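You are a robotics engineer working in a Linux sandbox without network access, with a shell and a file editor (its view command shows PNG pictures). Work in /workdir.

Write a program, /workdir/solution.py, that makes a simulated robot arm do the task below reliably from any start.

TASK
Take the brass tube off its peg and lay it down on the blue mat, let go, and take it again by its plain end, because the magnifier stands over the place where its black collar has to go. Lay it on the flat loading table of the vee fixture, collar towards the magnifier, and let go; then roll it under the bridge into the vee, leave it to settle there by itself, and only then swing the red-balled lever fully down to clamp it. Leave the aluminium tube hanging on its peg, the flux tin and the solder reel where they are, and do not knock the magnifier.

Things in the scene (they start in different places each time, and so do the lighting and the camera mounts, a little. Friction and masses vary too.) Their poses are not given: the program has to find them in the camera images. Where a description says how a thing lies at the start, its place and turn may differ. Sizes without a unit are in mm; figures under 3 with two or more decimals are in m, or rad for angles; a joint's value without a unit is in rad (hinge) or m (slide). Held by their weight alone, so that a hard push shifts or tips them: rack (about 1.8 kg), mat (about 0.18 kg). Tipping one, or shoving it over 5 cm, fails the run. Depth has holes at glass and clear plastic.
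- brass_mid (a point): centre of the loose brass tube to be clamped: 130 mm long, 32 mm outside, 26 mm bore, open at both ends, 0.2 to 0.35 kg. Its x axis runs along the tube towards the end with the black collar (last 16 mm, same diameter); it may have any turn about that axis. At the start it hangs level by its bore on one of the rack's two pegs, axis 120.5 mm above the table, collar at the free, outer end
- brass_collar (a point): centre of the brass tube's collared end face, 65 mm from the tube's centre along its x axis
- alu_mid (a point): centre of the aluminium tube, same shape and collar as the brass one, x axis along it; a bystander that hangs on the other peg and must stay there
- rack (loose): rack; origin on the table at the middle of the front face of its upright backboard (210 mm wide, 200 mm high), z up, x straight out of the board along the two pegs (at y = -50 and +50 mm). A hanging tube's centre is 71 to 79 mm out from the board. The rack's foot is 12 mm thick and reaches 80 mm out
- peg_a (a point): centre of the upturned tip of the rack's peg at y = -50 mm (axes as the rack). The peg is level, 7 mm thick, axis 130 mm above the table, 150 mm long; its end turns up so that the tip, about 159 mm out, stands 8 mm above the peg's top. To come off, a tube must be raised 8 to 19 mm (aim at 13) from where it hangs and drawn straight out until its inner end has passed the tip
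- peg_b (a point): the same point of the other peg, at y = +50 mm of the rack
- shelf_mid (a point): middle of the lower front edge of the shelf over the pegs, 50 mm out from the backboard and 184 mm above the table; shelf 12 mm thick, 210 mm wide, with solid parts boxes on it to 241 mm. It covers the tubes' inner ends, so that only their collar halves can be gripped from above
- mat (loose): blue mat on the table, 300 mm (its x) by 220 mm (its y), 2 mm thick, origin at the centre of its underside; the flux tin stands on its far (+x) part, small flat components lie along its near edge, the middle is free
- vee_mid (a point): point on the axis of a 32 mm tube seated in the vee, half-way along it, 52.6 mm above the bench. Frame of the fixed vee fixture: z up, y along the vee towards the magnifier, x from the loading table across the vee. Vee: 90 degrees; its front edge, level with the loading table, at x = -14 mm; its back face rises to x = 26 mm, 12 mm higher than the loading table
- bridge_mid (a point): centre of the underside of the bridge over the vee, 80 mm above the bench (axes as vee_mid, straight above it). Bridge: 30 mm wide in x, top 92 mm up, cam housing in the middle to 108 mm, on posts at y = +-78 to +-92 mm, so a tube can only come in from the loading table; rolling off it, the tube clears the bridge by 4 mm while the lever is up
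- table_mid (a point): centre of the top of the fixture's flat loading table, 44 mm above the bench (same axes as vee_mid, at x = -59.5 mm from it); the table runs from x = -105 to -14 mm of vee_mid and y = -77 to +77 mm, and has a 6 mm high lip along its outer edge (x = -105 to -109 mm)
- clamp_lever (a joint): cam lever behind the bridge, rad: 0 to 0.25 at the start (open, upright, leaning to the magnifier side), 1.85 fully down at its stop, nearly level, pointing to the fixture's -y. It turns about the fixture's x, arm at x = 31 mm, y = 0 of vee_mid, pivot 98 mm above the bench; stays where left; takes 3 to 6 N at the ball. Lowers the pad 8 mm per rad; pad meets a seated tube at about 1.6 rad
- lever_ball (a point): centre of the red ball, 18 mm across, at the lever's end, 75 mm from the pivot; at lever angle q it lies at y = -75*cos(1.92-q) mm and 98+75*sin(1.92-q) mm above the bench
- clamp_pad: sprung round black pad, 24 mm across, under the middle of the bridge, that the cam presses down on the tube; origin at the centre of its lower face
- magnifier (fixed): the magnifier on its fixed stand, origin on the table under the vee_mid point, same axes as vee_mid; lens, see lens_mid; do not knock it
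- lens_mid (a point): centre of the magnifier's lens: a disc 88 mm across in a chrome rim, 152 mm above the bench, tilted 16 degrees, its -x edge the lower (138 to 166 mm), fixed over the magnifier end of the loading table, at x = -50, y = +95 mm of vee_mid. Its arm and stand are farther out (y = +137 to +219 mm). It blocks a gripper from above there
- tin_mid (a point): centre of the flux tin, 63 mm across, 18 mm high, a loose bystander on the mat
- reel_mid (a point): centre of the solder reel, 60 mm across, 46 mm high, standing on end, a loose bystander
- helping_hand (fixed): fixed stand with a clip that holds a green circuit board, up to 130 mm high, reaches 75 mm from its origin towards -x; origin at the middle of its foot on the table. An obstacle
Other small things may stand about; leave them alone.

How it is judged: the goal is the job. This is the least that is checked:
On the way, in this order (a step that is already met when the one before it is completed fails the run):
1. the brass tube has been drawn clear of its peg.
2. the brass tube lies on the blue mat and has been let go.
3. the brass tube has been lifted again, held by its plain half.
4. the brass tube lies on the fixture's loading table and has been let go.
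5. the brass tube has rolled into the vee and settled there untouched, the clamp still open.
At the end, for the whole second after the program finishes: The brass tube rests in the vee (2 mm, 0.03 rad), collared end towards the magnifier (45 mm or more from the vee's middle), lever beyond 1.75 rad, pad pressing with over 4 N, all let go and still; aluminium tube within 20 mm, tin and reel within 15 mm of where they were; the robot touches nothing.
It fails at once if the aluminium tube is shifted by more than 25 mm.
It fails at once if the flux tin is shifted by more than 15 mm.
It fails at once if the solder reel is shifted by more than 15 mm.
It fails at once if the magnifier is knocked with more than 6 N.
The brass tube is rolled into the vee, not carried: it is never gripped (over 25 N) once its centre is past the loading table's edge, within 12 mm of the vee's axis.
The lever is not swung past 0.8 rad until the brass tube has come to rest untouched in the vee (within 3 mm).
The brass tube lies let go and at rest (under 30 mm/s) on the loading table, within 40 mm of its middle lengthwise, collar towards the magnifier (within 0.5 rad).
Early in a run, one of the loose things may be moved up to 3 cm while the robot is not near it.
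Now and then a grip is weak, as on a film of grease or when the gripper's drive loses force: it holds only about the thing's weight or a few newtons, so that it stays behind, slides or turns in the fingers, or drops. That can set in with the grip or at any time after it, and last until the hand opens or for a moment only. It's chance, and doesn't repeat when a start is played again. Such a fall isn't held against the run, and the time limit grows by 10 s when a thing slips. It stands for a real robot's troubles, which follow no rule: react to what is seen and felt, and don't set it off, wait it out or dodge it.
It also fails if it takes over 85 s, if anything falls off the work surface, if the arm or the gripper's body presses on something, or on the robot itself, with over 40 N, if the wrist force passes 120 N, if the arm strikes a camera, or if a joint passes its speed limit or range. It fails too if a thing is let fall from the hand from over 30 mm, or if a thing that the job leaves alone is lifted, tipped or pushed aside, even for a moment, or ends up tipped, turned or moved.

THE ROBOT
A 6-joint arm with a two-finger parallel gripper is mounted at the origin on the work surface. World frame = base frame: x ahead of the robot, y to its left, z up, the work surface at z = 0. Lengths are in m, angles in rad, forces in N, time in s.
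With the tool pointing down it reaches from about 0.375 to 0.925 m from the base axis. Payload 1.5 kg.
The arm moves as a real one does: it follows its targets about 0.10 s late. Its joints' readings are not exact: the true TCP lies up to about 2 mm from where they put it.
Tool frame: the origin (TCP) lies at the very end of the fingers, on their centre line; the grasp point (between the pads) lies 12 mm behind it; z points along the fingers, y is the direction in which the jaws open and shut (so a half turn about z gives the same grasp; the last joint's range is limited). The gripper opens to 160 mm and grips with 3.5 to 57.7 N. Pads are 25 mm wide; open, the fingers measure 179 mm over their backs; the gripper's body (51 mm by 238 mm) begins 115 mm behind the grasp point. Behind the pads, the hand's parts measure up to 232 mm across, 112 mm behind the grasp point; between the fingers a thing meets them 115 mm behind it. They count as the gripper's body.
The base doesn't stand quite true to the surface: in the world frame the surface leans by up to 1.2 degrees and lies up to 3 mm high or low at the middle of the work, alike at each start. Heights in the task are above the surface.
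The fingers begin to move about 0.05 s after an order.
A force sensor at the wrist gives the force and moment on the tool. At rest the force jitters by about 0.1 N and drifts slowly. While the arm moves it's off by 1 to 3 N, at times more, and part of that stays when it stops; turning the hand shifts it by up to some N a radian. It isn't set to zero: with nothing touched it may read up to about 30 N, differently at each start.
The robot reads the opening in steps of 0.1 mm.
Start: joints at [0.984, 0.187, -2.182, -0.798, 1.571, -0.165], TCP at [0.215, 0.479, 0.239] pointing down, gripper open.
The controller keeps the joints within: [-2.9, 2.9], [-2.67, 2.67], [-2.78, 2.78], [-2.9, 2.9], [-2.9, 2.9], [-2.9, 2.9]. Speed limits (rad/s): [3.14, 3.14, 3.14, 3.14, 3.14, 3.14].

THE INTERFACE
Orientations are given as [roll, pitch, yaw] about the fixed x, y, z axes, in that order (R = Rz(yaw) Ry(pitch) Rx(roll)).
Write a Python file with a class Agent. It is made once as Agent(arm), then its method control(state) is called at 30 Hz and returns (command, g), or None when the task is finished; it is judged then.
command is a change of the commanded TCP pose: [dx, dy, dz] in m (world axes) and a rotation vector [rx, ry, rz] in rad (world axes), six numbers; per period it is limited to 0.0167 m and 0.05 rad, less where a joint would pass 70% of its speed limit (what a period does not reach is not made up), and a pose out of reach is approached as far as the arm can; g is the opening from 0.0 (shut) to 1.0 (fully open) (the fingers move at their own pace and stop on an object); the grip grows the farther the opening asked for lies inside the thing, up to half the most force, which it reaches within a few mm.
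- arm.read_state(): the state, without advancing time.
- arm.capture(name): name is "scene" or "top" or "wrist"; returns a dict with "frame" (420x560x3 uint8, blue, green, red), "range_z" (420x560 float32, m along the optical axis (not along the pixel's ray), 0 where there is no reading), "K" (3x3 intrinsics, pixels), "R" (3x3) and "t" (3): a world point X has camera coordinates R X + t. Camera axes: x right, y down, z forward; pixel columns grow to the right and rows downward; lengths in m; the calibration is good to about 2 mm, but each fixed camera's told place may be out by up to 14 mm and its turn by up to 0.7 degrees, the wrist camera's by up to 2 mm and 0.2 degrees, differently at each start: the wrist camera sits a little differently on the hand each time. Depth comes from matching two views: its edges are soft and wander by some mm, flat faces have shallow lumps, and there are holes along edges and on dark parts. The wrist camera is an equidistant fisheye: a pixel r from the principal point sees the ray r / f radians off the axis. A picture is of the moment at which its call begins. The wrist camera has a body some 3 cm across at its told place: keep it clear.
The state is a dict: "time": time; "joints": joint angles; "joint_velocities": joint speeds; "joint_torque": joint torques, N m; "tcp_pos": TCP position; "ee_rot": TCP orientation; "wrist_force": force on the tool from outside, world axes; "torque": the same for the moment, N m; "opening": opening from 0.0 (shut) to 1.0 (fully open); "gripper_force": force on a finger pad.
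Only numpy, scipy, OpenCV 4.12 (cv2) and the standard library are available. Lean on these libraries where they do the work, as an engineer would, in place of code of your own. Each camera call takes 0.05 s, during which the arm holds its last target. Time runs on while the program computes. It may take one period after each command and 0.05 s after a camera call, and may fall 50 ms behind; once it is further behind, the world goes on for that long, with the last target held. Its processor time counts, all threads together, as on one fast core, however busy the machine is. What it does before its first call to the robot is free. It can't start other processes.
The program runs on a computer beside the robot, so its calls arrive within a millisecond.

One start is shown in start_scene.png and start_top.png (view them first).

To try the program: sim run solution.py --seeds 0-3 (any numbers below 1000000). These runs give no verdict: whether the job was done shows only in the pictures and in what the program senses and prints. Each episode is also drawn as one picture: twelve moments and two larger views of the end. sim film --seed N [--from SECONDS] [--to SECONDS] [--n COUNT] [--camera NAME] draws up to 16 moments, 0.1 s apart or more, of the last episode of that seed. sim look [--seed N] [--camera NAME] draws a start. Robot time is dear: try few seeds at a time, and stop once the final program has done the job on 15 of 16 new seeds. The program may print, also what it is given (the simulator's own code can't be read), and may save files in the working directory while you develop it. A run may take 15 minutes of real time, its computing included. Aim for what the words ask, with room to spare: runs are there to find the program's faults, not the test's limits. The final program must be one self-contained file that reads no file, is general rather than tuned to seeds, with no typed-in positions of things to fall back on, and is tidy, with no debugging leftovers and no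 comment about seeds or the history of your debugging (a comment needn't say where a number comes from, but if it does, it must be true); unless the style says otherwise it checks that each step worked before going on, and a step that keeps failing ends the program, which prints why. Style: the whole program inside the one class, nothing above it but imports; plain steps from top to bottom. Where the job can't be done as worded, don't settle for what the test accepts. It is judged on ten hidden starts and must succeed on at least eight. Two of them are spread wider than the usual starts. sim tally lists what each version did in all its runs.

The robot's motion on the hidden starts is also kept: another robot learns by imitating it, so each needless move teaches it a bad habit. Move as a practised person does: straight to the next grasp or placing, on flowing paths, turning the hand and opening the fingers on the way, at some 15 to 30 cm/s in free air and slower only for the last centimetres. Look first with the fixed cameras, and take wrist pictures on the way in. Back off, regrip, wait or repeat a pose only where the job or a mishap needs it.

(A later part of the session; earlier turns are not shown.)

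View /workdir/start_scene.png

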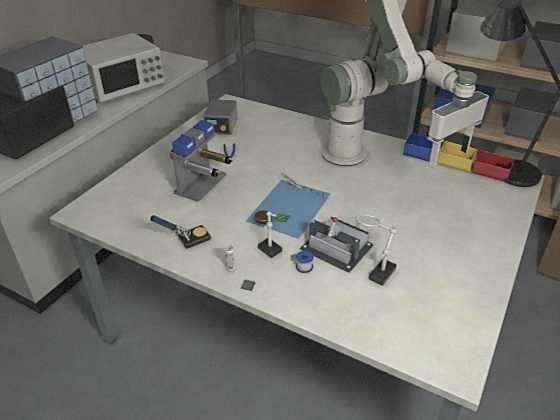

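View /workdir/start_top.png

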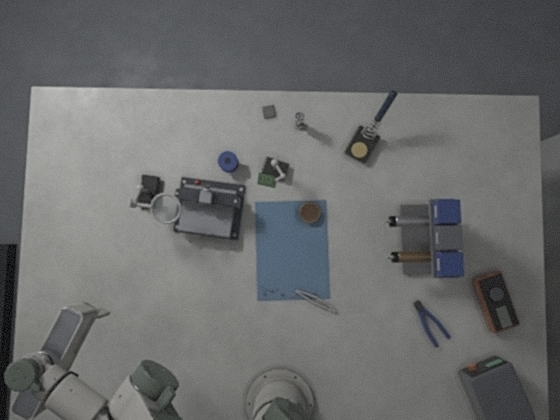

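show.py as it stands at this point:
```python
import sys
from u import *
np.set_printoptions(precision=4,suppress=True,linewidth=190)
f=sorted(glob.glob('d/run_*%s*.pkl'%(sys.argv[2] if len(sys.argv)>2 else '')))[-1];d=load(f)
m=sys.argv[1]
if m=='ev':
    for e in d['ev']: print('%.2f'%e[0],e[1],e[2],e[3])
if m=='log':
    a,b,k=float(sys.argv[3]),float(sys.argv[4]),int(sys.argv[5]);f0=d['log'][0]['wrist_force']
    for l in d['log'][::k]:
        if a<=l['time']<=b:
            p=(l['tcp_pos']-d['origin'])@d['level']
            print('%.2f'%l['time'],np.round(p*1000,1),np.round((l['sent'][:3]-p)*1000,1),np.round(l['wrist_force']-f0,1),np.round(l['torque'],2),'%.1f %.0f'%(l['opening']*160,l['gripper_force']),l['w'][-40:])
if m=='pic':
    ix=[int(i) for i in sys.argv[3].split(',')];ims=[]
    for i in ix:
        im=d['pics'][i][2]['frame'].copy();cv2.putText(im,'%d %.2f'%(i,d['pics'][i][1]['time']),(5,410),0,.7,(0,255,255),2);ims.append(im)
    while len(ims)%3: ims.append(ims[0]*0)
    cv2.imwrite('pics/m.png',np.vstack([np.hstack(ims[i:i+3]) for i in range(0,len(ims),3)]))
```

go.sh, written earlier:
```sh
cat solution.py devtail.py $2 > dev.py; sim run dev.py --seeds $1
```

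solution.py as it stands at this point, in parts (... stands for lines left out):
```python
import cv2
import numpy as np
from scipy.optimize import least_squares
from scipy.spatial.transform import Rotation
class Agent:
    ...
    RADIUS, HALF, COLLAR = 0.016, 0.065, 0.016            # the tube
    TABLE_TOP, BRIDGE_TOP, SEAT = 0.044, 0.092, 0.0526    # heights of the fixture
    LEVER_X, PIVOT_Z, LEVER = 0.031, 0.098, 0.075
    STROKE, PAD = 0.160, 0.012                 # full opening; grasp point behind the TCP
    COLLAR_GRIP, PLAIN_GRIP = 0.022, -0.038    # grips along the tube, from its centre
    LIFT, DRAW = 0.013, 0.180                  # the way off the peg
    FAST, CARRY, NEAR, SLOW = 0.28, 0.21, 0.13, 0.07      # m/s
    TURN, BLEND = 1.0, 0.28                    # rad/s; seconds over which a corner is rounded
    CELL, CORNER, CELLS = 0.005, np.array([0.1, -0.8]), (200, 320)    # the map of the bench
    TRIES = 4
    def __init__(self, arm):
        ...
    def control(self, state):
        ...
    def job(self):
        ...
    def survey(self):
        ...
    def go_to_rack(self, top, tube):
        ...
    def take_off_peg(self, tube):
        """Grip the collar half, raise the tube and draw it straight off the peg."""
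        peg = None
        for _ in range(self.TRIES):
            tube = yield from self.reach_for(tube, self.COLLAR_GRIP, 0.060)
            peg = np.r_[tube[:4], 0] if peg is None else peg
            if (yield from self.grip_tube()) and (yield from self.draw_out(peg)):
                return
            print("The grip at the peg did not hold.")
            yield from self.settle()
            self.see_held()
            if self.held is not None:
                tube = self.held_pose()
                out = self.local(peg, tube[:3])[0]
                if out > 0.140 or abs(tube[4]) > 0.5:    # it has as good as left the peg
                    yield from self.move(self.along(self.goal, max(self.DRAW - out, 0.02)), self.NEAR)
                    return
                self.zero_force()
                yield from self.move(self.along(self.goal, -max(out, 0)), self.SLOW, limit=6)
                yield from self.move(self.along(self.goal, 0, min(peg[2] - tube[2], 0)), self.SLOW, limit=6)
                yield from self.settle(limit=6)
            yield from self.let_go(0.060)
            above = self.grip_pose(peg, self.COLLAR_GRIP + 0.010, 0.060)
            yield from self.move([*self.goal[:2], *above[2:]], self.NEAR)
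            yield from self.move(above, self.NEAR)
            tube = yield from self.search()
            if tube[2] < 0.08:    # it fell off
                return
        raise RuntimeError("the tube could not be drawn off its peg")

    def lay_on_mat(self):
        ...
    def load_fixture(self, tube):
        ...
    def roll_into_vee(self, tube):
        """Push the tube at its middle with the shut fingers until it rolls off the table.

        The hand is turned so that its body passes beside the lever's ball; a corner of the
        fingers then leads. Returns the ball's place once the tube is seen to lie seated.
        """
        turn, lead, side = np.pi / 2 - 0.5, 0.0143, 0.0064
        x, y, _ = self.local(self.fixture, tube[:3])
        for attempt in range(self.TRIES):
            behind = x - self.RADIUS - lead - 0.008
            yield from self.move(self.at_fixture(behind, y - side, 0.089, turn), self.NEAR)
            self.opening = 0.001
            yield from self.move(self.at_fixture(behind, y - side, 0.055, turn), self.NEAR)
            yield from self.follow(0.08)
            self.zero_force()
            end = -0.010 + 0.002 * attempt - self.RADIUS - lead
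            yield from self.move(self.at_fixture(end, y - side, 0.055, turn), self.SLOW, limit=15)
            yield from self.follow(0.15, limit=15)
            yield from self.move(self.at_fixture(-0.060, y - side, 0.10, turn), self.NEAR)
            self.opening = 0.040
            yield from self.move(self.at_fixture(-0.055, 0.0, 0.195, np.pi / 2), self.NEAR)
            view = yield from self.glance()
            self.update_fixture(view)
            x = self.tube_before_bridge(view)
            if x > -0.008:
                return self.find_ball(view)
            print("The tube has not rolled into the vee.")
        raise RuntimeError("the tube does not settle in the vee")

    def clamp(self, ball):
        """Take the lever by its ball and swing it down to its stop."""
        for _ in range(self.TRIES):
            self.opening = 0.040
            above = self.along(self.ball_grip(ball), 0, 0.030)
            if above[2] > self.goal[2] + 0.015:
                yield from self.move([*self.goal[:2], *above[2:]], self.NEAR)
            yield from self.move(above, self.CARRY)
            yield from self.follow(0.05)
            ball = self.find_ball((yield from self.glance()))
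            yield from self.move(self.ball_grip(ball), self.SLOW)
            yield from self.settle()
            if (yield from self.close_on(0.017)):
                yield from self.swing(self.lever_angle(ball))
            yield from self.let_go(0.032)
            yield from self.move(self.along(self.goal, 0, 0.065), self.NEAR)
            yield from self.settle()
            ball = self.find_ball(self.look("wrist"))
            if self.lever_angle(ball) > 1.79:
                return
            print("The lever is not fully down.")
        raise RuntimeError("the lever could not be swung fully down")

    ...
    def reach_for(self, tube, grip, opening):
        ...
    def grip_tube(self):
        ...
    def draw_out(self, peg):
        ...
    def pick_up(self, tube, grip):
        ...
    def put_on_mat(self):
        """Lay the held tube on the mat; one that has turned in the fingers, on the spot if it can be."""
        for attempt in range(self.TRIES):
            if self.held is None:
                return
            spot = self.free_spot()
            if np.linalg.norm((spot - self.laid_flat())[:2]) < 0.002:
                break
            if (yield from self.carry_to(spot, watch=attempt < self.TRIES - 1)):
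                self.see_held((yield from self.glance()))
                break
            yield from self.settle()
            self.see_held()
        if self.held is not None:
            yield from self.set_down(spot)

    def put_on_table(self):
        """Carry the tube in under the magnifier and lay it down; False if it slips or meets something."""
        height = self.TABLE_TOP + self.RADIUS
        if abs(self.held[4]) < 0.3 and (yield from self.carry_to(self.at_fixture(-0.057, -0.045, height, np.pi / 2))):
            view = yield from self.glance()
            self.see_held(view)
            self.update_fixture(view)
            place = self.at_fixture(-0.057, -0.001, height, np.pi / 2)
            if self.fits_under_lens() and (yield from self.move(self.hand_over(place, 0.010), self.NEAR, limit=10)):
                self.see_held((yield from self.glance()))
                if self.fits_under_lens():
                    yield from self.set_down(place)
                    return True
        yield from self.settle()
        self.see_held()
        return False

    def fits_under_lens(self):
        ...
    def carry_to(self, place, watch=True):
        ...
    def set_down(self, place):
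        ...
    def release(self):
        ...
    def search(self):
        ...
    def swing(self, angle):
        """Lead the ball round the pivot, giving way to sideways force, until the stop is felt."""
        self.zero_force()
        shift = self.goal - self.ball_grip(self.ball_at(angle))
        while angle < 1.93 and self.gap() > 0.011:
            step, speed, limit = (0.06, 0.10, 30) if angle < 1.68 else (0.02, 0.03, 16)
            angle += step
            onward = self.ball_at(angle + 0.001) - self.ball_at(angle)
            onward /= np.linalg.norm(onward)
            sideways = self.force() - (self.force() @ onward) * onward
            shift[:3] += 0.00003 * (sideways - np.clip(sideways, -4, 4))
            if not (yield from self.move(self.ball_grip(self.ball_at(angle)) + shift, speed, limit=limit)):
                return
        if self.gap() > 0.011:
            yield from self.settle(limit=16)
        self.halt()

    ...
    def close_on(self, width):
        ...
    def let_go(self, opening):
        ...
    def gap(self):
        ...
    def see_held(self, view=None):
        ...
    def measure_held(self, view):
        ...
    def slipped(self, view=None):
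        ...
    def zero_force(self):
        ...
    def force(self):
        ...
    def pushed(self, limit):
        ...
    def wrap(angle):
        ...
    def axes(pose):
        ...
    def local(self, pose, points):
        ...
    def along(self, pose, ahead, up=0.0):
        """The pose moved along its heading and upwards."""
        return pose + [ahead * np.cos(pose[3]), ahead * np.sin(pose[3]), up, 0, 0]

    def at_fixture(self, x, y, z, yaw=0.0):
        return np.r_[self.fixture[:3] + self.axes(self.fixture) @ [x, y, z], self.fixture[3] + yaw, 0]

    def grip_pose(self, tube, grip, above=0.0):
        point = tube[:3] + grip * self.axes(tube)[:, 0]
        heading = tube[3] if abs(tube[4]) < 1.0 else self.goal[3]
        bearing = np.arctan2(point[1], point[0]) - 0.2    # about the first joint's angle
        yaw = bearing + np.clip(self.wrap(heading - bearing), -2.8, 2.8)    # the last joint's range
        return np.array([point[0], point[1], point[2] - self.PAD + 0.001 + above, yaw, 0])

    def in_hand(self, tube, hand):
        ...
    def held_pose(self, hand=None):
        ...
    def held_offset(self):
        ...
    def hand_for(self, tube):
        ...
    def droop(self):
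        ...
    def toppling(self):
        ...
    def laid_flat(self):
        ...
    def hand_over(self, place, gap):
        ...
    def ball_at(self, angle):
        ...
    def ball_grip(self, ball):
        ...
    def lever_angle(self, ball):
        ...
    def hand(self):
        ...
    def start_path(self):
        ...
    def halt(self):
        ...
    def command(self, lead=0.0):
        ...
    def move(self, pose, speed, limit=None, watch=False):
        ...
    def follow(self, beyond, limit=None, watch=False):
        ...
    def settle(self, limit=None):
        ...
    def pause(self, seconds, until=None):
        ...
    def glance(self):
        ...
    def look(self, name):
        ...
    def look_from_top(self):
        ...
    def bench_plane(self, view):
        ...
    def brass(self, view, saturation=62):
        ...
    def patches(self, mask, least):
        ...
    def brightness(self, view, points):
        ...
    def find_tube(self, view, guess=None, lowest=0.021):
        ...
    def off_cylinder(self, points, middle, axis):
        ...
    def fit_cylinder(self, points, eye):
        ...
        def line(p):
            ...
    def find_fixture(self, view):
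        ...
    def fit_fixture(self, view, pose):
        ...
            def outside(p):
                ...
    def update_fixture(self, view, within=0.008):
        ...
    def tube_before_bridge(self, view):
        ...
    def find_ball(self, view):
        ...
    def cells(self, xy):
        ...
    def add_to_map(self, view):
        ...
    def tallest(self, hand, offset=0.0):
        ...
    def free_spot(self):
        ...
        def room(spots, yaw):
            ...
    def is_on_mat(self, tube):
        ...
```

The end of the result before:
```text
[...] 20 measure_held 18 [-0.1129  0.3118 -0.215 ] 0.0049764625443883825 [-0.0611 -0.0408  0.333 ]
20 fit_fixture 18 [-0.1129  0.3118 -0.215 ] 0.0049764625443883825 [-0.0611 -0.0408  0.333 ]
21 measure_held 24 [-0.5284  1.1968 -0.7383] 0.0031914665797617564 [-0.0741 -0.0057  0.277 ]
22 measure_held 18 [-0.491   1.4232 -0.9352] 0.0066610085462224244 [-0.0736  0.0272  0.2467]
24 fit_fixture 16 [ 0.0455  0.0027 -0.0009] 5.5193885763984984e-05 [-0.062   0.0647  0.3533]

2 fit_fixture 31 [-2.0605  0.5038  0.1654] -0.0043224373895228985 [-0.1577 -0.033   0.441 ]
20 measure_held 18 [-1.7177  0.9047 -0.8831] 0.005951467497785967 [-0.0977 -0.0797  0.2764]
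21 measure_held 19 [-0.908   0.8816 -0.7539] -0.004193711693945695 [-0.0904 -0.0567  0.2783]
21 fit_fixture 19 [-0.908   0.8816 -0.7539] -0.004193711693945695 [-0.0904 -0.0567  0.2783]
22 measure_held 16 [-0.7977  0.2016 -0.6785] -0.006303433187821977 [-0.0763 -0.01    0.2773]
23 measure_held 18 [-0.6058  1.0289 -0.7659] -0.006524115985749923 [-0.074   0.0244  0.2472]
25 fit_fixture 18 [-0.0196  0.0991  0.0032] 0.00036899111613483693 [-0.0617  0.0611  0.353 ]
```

```bash
cd /workdir; cat > e4.py <<'E'
exec(open('ed.py').read())
rep('''            above = self.along(self.ball_grip(ball), 0, 0.030)
''','''            ball = (ball + self.ball_at(self.lever_angle(ball))) / 2
            above = self.along(self.ball_grip(ball), 0, 0.032)
''')
rep('''            yield from self.follow(0.05)
            ball = self.find_ball((yield from self.glance()))
            yield from self.move(self.ball_grip(ball), self.SLOW)
            yield from self.settle()
''','''            yield from self.move(self.ball_grip(ball), self.SLOW)
            yield from self.settle()
            self.zero_force()
''')
rep('''        self.zero_force()
        shift = self.goal''','''        shift = self.goal''')
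rep('''(0.06, 0.10, 30) if angle < 1.68 else (0.02, 0.03, 16)''','''(0.06, 0.10, None) if angle < 1.70 else (0.012, 0.018, 16)''')
rep('0.00003 * (sideways - np.clip(sideways, -4, 4))','0.000012 * (sideways - np.clip(sideways, -2, 2))')
rep('''                self.see_held((yield from self.glance()))
                if self.fits_under_lens():
                    yield from self.set_down(place)
''','''                view = yield from self.glance()
                self.see_held(view)
                self.update_fixture(view)
                if self.fits_under_lens():
                    yield from self.set_down(self.on_table(-0.001))
''')
rep('''        height = self.TABLE_TOP + self.RADIUS
        if abs(self.held[4]) < 0.3 and (yield from self.carry_to(self.at_fixture(-0.057, -0.045, height, np.pi / 2))):''','''        if abs(self.held[4]) < 0.3 and (yield from self.carry_to(self.on_table(-0.045))):''')
rep('''            place = self.at_fixture(-0.057, -0.001, height, np.pi / 2)
            if self.fits_under_lens() and (yield from self.move(self.hand_over(place, 0.010), self.NEAR, limit=10)):''','''            if self.fits_under_lens() and (
                    yield from self.move(self.hand_over(self.on_table(-0.001), 0.010), self.NEAR, limit=10)):''')
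rep('''    def grip_pose(''','''    def on_table(self, y):
        """The pose of a tube lying on the loading table, collar towards the magnifier."""
        return self.at_fixture(-0.057, y, self.TABLE_TOP + self.RADIUS, np.pi / 2)

    def grip_pose(''')
open('solution.py','w').write(s)
E
python3 e4.py; rm d/run_* d/pic_*; sh go.sh 0,4-10 | grep -v -e drawn -e printed
```

```text
seed 0: ran (31.04 s, 0.21 s of it while the program computed)
  peaks (forces smoothed over 0.04 s; joint_speed as a share of its limit): {'wrist_N': 26.04, 'joint_speed': 0.39}
    The grip at the peg did not hold.
    The grip on the plain half did not hold.
    Done: the brass tube is clamped in the vee.
    /workdir/d/run_218809184.pkl fix [ 0.4558  0.3366 -0.0001  0.056   0.    ] take_off_peg 2.8 lay_on_mat 10.2 load_fixture 12.3 roll_into_vee 21.9 clamp 24.8
seed 4: ran (23.18 s, 0.07 s of it while the program computed)
  peaks (forces smoothed over 0.04 s; joint_speed as a share of its limit): {'wrist_N': 27.95, 'joint_speed': 0.38}
    Done: the brass tube is clamped in the vee.
    /workdir/d/run_218770550.pkl fix [ 0.4663  0.3462 -0.0001  0.0018  0.    ] take_off_peg 3.1 lay_on_mat 6.5 load_fixture 9.3 roll_into_vee 14.2 clamp 17.0
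seed 5: ran (23.4 s, 0.33 s of it while the program computed)
  peaks (forces smoothed over 0.04 s; joint_speed as a share of its limit): {'wrist_N': 28.31, 'joint_speed': 0.37}
    Done: the brass tube is clamped in the vee.
    /workdir/d/run_218769140.pkl fix [0.5318 0.2636 0.0004 0.0814 0.    ] take_off_peg 3.5 lay_on_mat 6.7 load_fixture 8.9 roll_into_vee 14.3 clamp 17.1
seed 6: ran (30.26 s, 0.16 s of it while the program computed)
  peaks (forces smoothed over 0.04 s; joint_speed as a share of its limit): {'wrist_N': 18.12, 'joint_speed': 0.34}
    The grip at the peg did not hold.
    The grip at the peg did not hold.
    The grip at the peg did not hold.
    The grip at the peg did not hold.
    /workdir/d/run_218799353.pkl fix [0.4975 0.2233 0.0003 0.1147 0.    ] take_off_peg 3.2
seed 7: ran (22.22 s, 0.11 s of it while the program computed)
  peaks (forces smoothed over 0.04 s; joint_speed as a share of its limit): {'wrist_N': 27.31, 'joint_speed': 0.37}
    Done: the brass tube is clamped in the vee.
    /workdir/d/run_218833149.pkl fix [ 0.5965  0.2123  0.0002 -0.2035  0.    ] take_off_peg 2.9 lay_on_mat 6.2 load_fixture 8.3 roll_into_vee 13.0 clamp 15.9
seed 8: ran (22.19 s, 0.06 s of it while the program computed)
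  peaks (forces smoothed over 0.04 s; joint_speed as a share of its limit): {'wrist_N': 24.88, 'joint_speed': 0.43}
    Done: the brass tube is clamped in the vee.
    /workdir/d/run_218869712.pkl fix [ 0.5079  0.1705 -0.0008 -0.217   0.    ] take_off_peg 3.0 lay_on_mat 6.2 load_fixture 8.5 roll_into_vee 13.2 clamp 16.1
seed 9: ran (27.05 s, 0.08 s of it while the program computed)
  peaks (forces smoothed over 0.04 s; joint_speed as a share of its limit): {'wrist_N': 24.87, 'joint_speed': 0.37}
    The grip on the plain half did not hold.
    Done: the brass tube is clamped in the vee.
    /workdir/d/run_218920596.pkl fix [ 0.4639  0.1508 -0.0003  0.1675  0.    ] take_off_peg 3.4 lay_on_mat 6.7 load_fixture 8.8 roll_into_vee 18.1 clamp 20.9
seed 10: ran (30.94 s, 0.38 s of it while the program computed)
  peaks (forces smoothed over 0.04 s; joint_speed as a share of its limit): {'wrist_N': 28.85, 'joint_speed': 0.37}
    The grip at the peg did not hold.
    The grip at the peg did not hold.
    Done: the brass tube is clamped in the vee.
    /workdir/d/run_218906220.pkl fix [0.5146 0.2099 0.0004 0.0088 0.    ] take_off_peg 3.4 lay_on_mat 14.7 load_fixture 16.9 roll_into_vee 21.8 clamp 24.7
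8 run
```

```bash
cd /workdir; for r in 799353 809184 920596 906220; do echo $r; python3 show.py ev $r | grep -e held -e halt -e spot| head -40; done; python3 show.py ev 799353 | grep find_tube
```

View /workdir/pics/film_29_6.png

```text
799353
0.10 1 halt [ 0.2153  0.4772  0.241   1.1489 -0.0064]
4.61 5 measure_held [-0.0234 -0.0004  0.0094 -0.009   0.0075]
5.12 6 measure_held [-0.0234 -0.0003  0.0093 -0.0113  0.01  ]
5.58 7 measure_held [-0.0234 -0.0005  0.0092 -0.0074  0.0112]
6.03 8 measure_held [-0.0235 -0.0004  0.0092 -0.0076  0.0117]
6.16 8 halt [ 0.6319 -0.1659  0.1271  1.5372 -0.0298]
6.61 9 measure_held [-0.0235 -0.0006  0.0089  0.0023  0.0284]
6.91 9 halt [ 0.6337 -0.1678  0.129   1.5393 -0.026 ]
6.91 9 halt [ 0.6337 -0.1678  0.129   1.5393 -0.026 ]
6.91 9 halt [ 0.6337 -0.1678  0.129   1.5393 -0.026 ]
10.61 13 measure_held [-0.0211 -0.0005  0.0143  0.0015 -0.21  ]
11.06 14 measure_held [-0.0213 -0.0006  0.0134 -0.0011 -0.1676]
11.43 14 halt [ 0.6324 -0.1675  0.1241  1.5262  0.0926]
11.88 15 measure_held [-0.0212 -0.0006  0.0132 -0.0016 -0.156 ]
13.68 15 halt [ 0.6294 -0.2629  0.1131  1.5269  0.0931]
16.51 19 measure_held [-0.0219 -0.0006  0.0103 -0.001   0.0051]
17.02 20 measure_held [-0.0219 -0.0006  0.0102  0.0007  0.0099]
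17.48 21 measure_held [-0.022  -0.0006  0.0102  0.0012  0.0103]
17.93 22 measure_held [-0.0221 -0.0006  0.0102 -0.0003  0.0103]
18.02 22 halt [ 0.6314 -0.1677  0.1246  1.5271 -0.0237]
18.48 23 measure_held [-0.0221 -0.0007  0.0102 -0.0004  0.0107]
23.31 27 measure_held [-0.0221 -0.0006  0.0106 -0.      0.0043]
23.82 28 measure_held [-0.022  -0.0005  0.0104 -0.0009  0.0111]
24.27 29 measure_held [-0.0221 -0.0006  0.0104 -0.0011  0.0108]
24.73 30 measure_held [-0.0221 -0.0006  0.0104 -0.0007  0.0109]
24.86 30 halt [ 0.631  -0.1672  0.1247  1.5268 -0.0309]
25.31 31 measure_held [-0.022  -0.0008  0.01    0.0097  0.0305]
809184
0.10 1 halt [ 0.215   0.4774  0.2391  1.1489 -0.0066]
4.23 5 measure_held [-0.023  -0.0006  0.0102  0.0052  0.004 ]
4.78 6 measure_held [-0.0225 -0.0005  0.0078  0.0079  0.0937]
4.87 7 measure_held [-0.0227 -0.0004  0.0078  0.0014  0.0926]
8.23 11 measure_held [-0.022  -0.0004  0.0095  0.0011  0.0035]
8.78 12 measure_held [-0.0219 -0.0004  0.0094 -0.0044  0.0125]
9.23 13 measure_held [-0.022  -0.0004  0.0094 -0.0028  0.0106]
9.68 14 measure_held [-0.0221 -0.0003  0.0094 -0.0005  0.0076]
10.13 15 measure_held [-0.0219 -0.0003  0.0094  0.0012  0.0112]
10.25 16 free_spot [ 0.4325 -0.1175  0.0175  1.5032  0.    ]
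10.60 17 measure_held [-0.022  -0.0003  0.0094 -0.0012  0.0108]
10.72 18 measure_held [-0.0219 -0.0003  0.0094 -0.0019  0.0107]
11.92 18 halt [ 0.4341 -0.0963  0.0063  1.505  -0.001 ]
11.97 19 measure_held [-0.0222 -0.0003  0.0096 -0.0004  0.0043]
13.95 22 measure_held [ 0.0383 -0.0001  0.0103  0.0057  0.0029]
14.40 23 measure_held [ 0.038  -0.0003  0.0061  0.002  -0.0947]
14.40 23 halt [ 0.4311 -0.1422  0.0394  1.5045 -0.0047]
14.85 24 measure_held [ 0.038  -0.0003  0.0061  0.0008 -0.0957]
14.85 24 free_spot [ 0.4339 -0.1059  0.0175  1.5058  0.    ]
16.05 24 halt [ 0.4319 -0.1422  0.0136  1.5051  0.0002]
16.10 25 measure_held [ 0.0381 -0.0003  0.0069  0.0053 -0.0712]
16.68 26 measure_held [ 0.0382 -0.0003  0.0097  0.0006 -0.0035]
18.23 29 measure_held [0.0383 0.0001 0.0098 0.0127 0.0025]
18.68 30 measure_held [ 0.0385  0.0001  0.0095  0.0159 -0.0052]
19.13 31 measure_held [ 0.0386  0.0001  0.0094  0.0118 -0.0057]
19.58 32 measure_held [ 0.0386  0.0002  0.0095  0.0138 -0.0054]
20.03 33 measure_held [ 0.0384  0.0001  0.0095  0.0137 -0.0057]
20.25 34 measure_held [ 0.0384  0.0001  0.0094  0.0158 -0.0056]
20.63 35 measure_held [ 0.0383  0.0002  0.0095  0.015  -0.0062]
21.50 35 halt [0.4017 0.2946 0.0488 1.6095 0.001 ]
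21.55 36 measure_held [ 0.0384  0.0002  0.0097  0.015  -0.003 ]
28.45 38 halt [ 0.4921  0.263   0.0963  1.6272 -0.0018]
28.45 38 halt [ 0.4921  0.263   0.0963  1.6272 -0.0018]
920596
0.18 1 halt [ 0.216   0.4777  0.2405  1.149  -0.0095]
4.85 5 measure_held [-0.0216 -0.0008  0.0103 -0.003   0.0112]
5.40 6 measure_held [-0.0218 -0.0007  0.0102 -0.0048  0.0102]
5.85 7 measure_held [-0.0218 -0.0008  0.0103 -0.0028  0.0112]
6.30 8 measure_held [-0.0221 -0.0009  0.0104 -0.0043  0.0101]
6.75 9 free_spot [ 0.5925 -0.1125  0.0187  1.7136  0.    ]
6.83 10 measure_held [-0.0222 -0.0007  0.0103 -0.0036  0.0092]
7.22 11 measure_held [-0.0223 -0.0007  0.0103 -0.0029  0.0076]
8.35 11 halt [ 0.5894 -0.0909  0.0072  1.7163 -0.0012]
8.40 12 measure_held [-0.0224 -0.0006  0.0104 -0.0087  0.0069]
10.38 15 measure_held [ 0.0383 -0.0003  0.0104  0.0145  0.0026]
10.83 16 measure_held [ 0.0379 -0.0009  0.0065 -0.0036 -0.093 ]
10.83 16 halt [ 0.5909 -0.1424  0.0473  1.7118 -0.0029]
11.28 17 measure_held [ 0.038  -0.0007  0.0065 -0.0025 -0.0909]
11.28 17 free_spot [ 0.5867 -0.1067  0.0187  1.7093  0.    ]
12.55 17 halt [ 0.5919 -0.1431  0.0146  1.7121  0.    ]
12.60 18 measure_held [ 0.0378 -0.0008  0.0075  0.002  -0.0645]
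13.15 19 measure_held [ 0.0382 -0.0009  0.0099 -0.0015  0.0006]
14.70 22 measure_held [ 0.0392 -0.0001  0.0103  0.0133  0.0023]
15.15 23 measure_held [ 0.0393 -0.0001  0.0101  0.0171 -0.0031]
15.60 24 measure_held [ 0.0397 -0.0001  0.01    0.0155 -0.0054]
16.05 25 measure_held [ 0.0398 -0.      0.0101  0.0171 -0.004 ]
16.40 26 measure_held [ 0.0398 -0.      0.0101  0.0185 -0.0032]
16.78 27 measure_held [ 0.0397 -0.0002  0.01    0.0165 -0.0032]
17.68 27 halt [ 0.4141  0.101   0.0484  1.7246 -0.0003]
17.73 28 measure_held [ 0.0397 -0.0001  0.0103  0.0174  0.0027]
24.67 30 halt [ 0.5073  0.0818  0.0964  1.7391 -0.002 ]
24.67 30 halt [ 0.5073  0.0818  0.0964  1.7391 -0.002 ]
906220
0.31 1 halt [ 0.2153  0.4774  0.2425  1.1489 -0.0072]
4.74 5 measure_held [-0.0224  0.0011  0.0102  0.0125  0.0081]
5.29 6 measure_held [-0.0222  0.0013  0.0077  0.0069  0.0756]
5.38 7 measure_held [-0.0221  0.0013  0.0071  0.002   0.0924]
8.74 11 measure_held [-0.0219  0.0012  0.0107  0.0114  0.0061]
9.29 12 measure_held [-0.0216  0.0014  0.0084  0.0011  0.0859]
9.38 13 measure_held [-0.0215  0.0013  0.0084  0.003   0.0867]
12.81 17 measure_held [-0.0218  0.0011  0.0103  0.0114  0.0067]
13.36 18 measure_held [-0.0219  0.0011  0.0104  0.0135  0.0073]
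13.81 19 measure_held [-0.0217  0.0012  0.0103  0.0094  0.0093]
14.26 20 measure_held [-0.0219  0.0011  0.0103  0.0128  0.009 ]
14.71 21 measure_held [-0.0219  0.0011  0.0103  0.0097  0.0089]
14.82 22 free_spot [ 0.5175 -0.0925  0.0186  1.506   0.    ]
15.18 23 measure_held [-0.0219  0.0012  0.0103  0.0093  0.0107]
15.32 24 measure_held [-0.022   0.0011  0.0103  0.0113  0.0099]
16.52 24 halt [ 0.521  -0.0707  0.0072  1.4951 -0.0008]
16.57 25 measure_held [-0.022   0.0011  0.0104  0.0111  0.0056]
18.56 28 measure_held [ 0.0377  0.0011  0.0103 -0.0079  0.0027]
19.01 29 measure_held [ 0.0377  0.0011  0.01   -0.0087 -0.0035]
19.46 30 measure_held [ 0.0377  0.001   0.0101 -0.009  -0.0049]
19.91 31 measure_held [ 0.0379  0.0011  0.0101 -0.0048 -0.0038]
20.19 32 measure_held [ 0.0377  0.0012  0.0101 -0.0084 -0.0063]
20.54 33 measure_held [ 0.0376  0.001   0.01   -0.0073 -0.0046]
21.41 33 halt [0.46   0.1705 0.0493 1.5908 0.0003]
21.46 34 measure_held [ 0.0377  0.0011  0.0103 -0.007   0.0001]
28.49 36 halt [ 0.5492  0.135   0.0966  1.5809 -0.0015]
28.49 36 halt [ 0.5492  0.135   0.0966  1.5809 -0.0015]
0.10 1 find_tube [ 0.6127 -0.2809  0.1204  1.4625 -0.0016]
3.13 3 find_tube None
3.52 4 find_tube [ 0.628  -0.286   0.1213  1.5299  0.0056]
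4.61 5 find_tube [ 0.6294 -0.286   0.1213  1.5214  0.0073]
5.12 6 find_tube [ 0.6292 -0.2861  0.1333  1.5189  0.0098]
5.58 7 find_tube [ 0.6296 -0.2638  0.1349  1.5301  0.004 ]
6.03 8 find_tube [ 0.6323 -0.2047  0.1355  1.534   0.0019]
6.61 9 find_tube [ 0.6315 -0.1881  0.1383  1.5404 -0.0056]
8.53 10 find_tube [ 0.6322 -0.2004  0.1272  1.5186 -0.2077]
8.91 11 find_tube [ 0.6321 -0.2005  0.1272  1.5183 -0.2074]
9.49 12 find_tube [ 0.6325 -0.2004  0.1272  1.5263 -0.209 ]
10.61 13 find_tube [ 0.6335 -0.1995  0.1267  1.5285 -0.2098]
11.06 14 find_tube [ 0.6312 -0.1992  0.1297  1.525  -0.1645]
11.88 15 find_tube [ 0.6323 -0.1908  0.1364  1.524  -0.064 ]
14.82 16 find_tube [ 0.6277 -0.2852  0.1214  1.5352  0.0022]
15.18 17 find_tube [ 0.628  -0.2851  0.1214  1.5311  0.0035]
15.39 18 find_tube [ 0.6281 -0.2851  0.1215  1.5309  0.0045]
16.51 19 find_tube [ 0.6288 -0.2852  0.1213  1.5297  0.0049]
17.02 20 find_tube [ 0.6288 -0.285   0.1328  1.5314  0.0098]
17.48 21 find_tube [ 0.6289 -0.2621  0.1339  1.5304  0.0031]
17.93 22 find_tube [ 0.6315 -0.2035  0.1344  1.5293  0.0006]
18.48 23 find_tube [ 0.6306 -0.1894  0.1357  1.5275 -0.0158]
21.62 24 find_tube [ 0.628  -0.286   0.1214  1.5256  0.002 ]
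21.98 25 find_tube [ 0.6279 -0.286   0.1214  1.5294  0.005 ]
22.19 26 find_tube [ 0.6279 -0.286   0.1214  1.5252  0.0014]
23.31 27 find_tube [ 0.6287 -0.2861  0.1213  1.5254  0.0039]
23.82 28 find_tube [ 0.6288 -0.2859  0.1333  1.5245  0.011 ]
24.27 29 find_tube [ 0.6287 -0.2637  0.1339  1.5273  0.0026]
24.73 30 find_tube [ 0.6315 -0.2046  0.1345  1.5305  0.    ]
25.31 31 find_tube [ 0.6305 -0.1886  0.136   1.5376 -0.0029]
28.49 32 find_tube [ 0.628  -0.2867  0.1213  1.5339  0.0028]
28.88 33 find_tube [ 0.628  -0.2866  0.1214  1.5377  0.0037]
```

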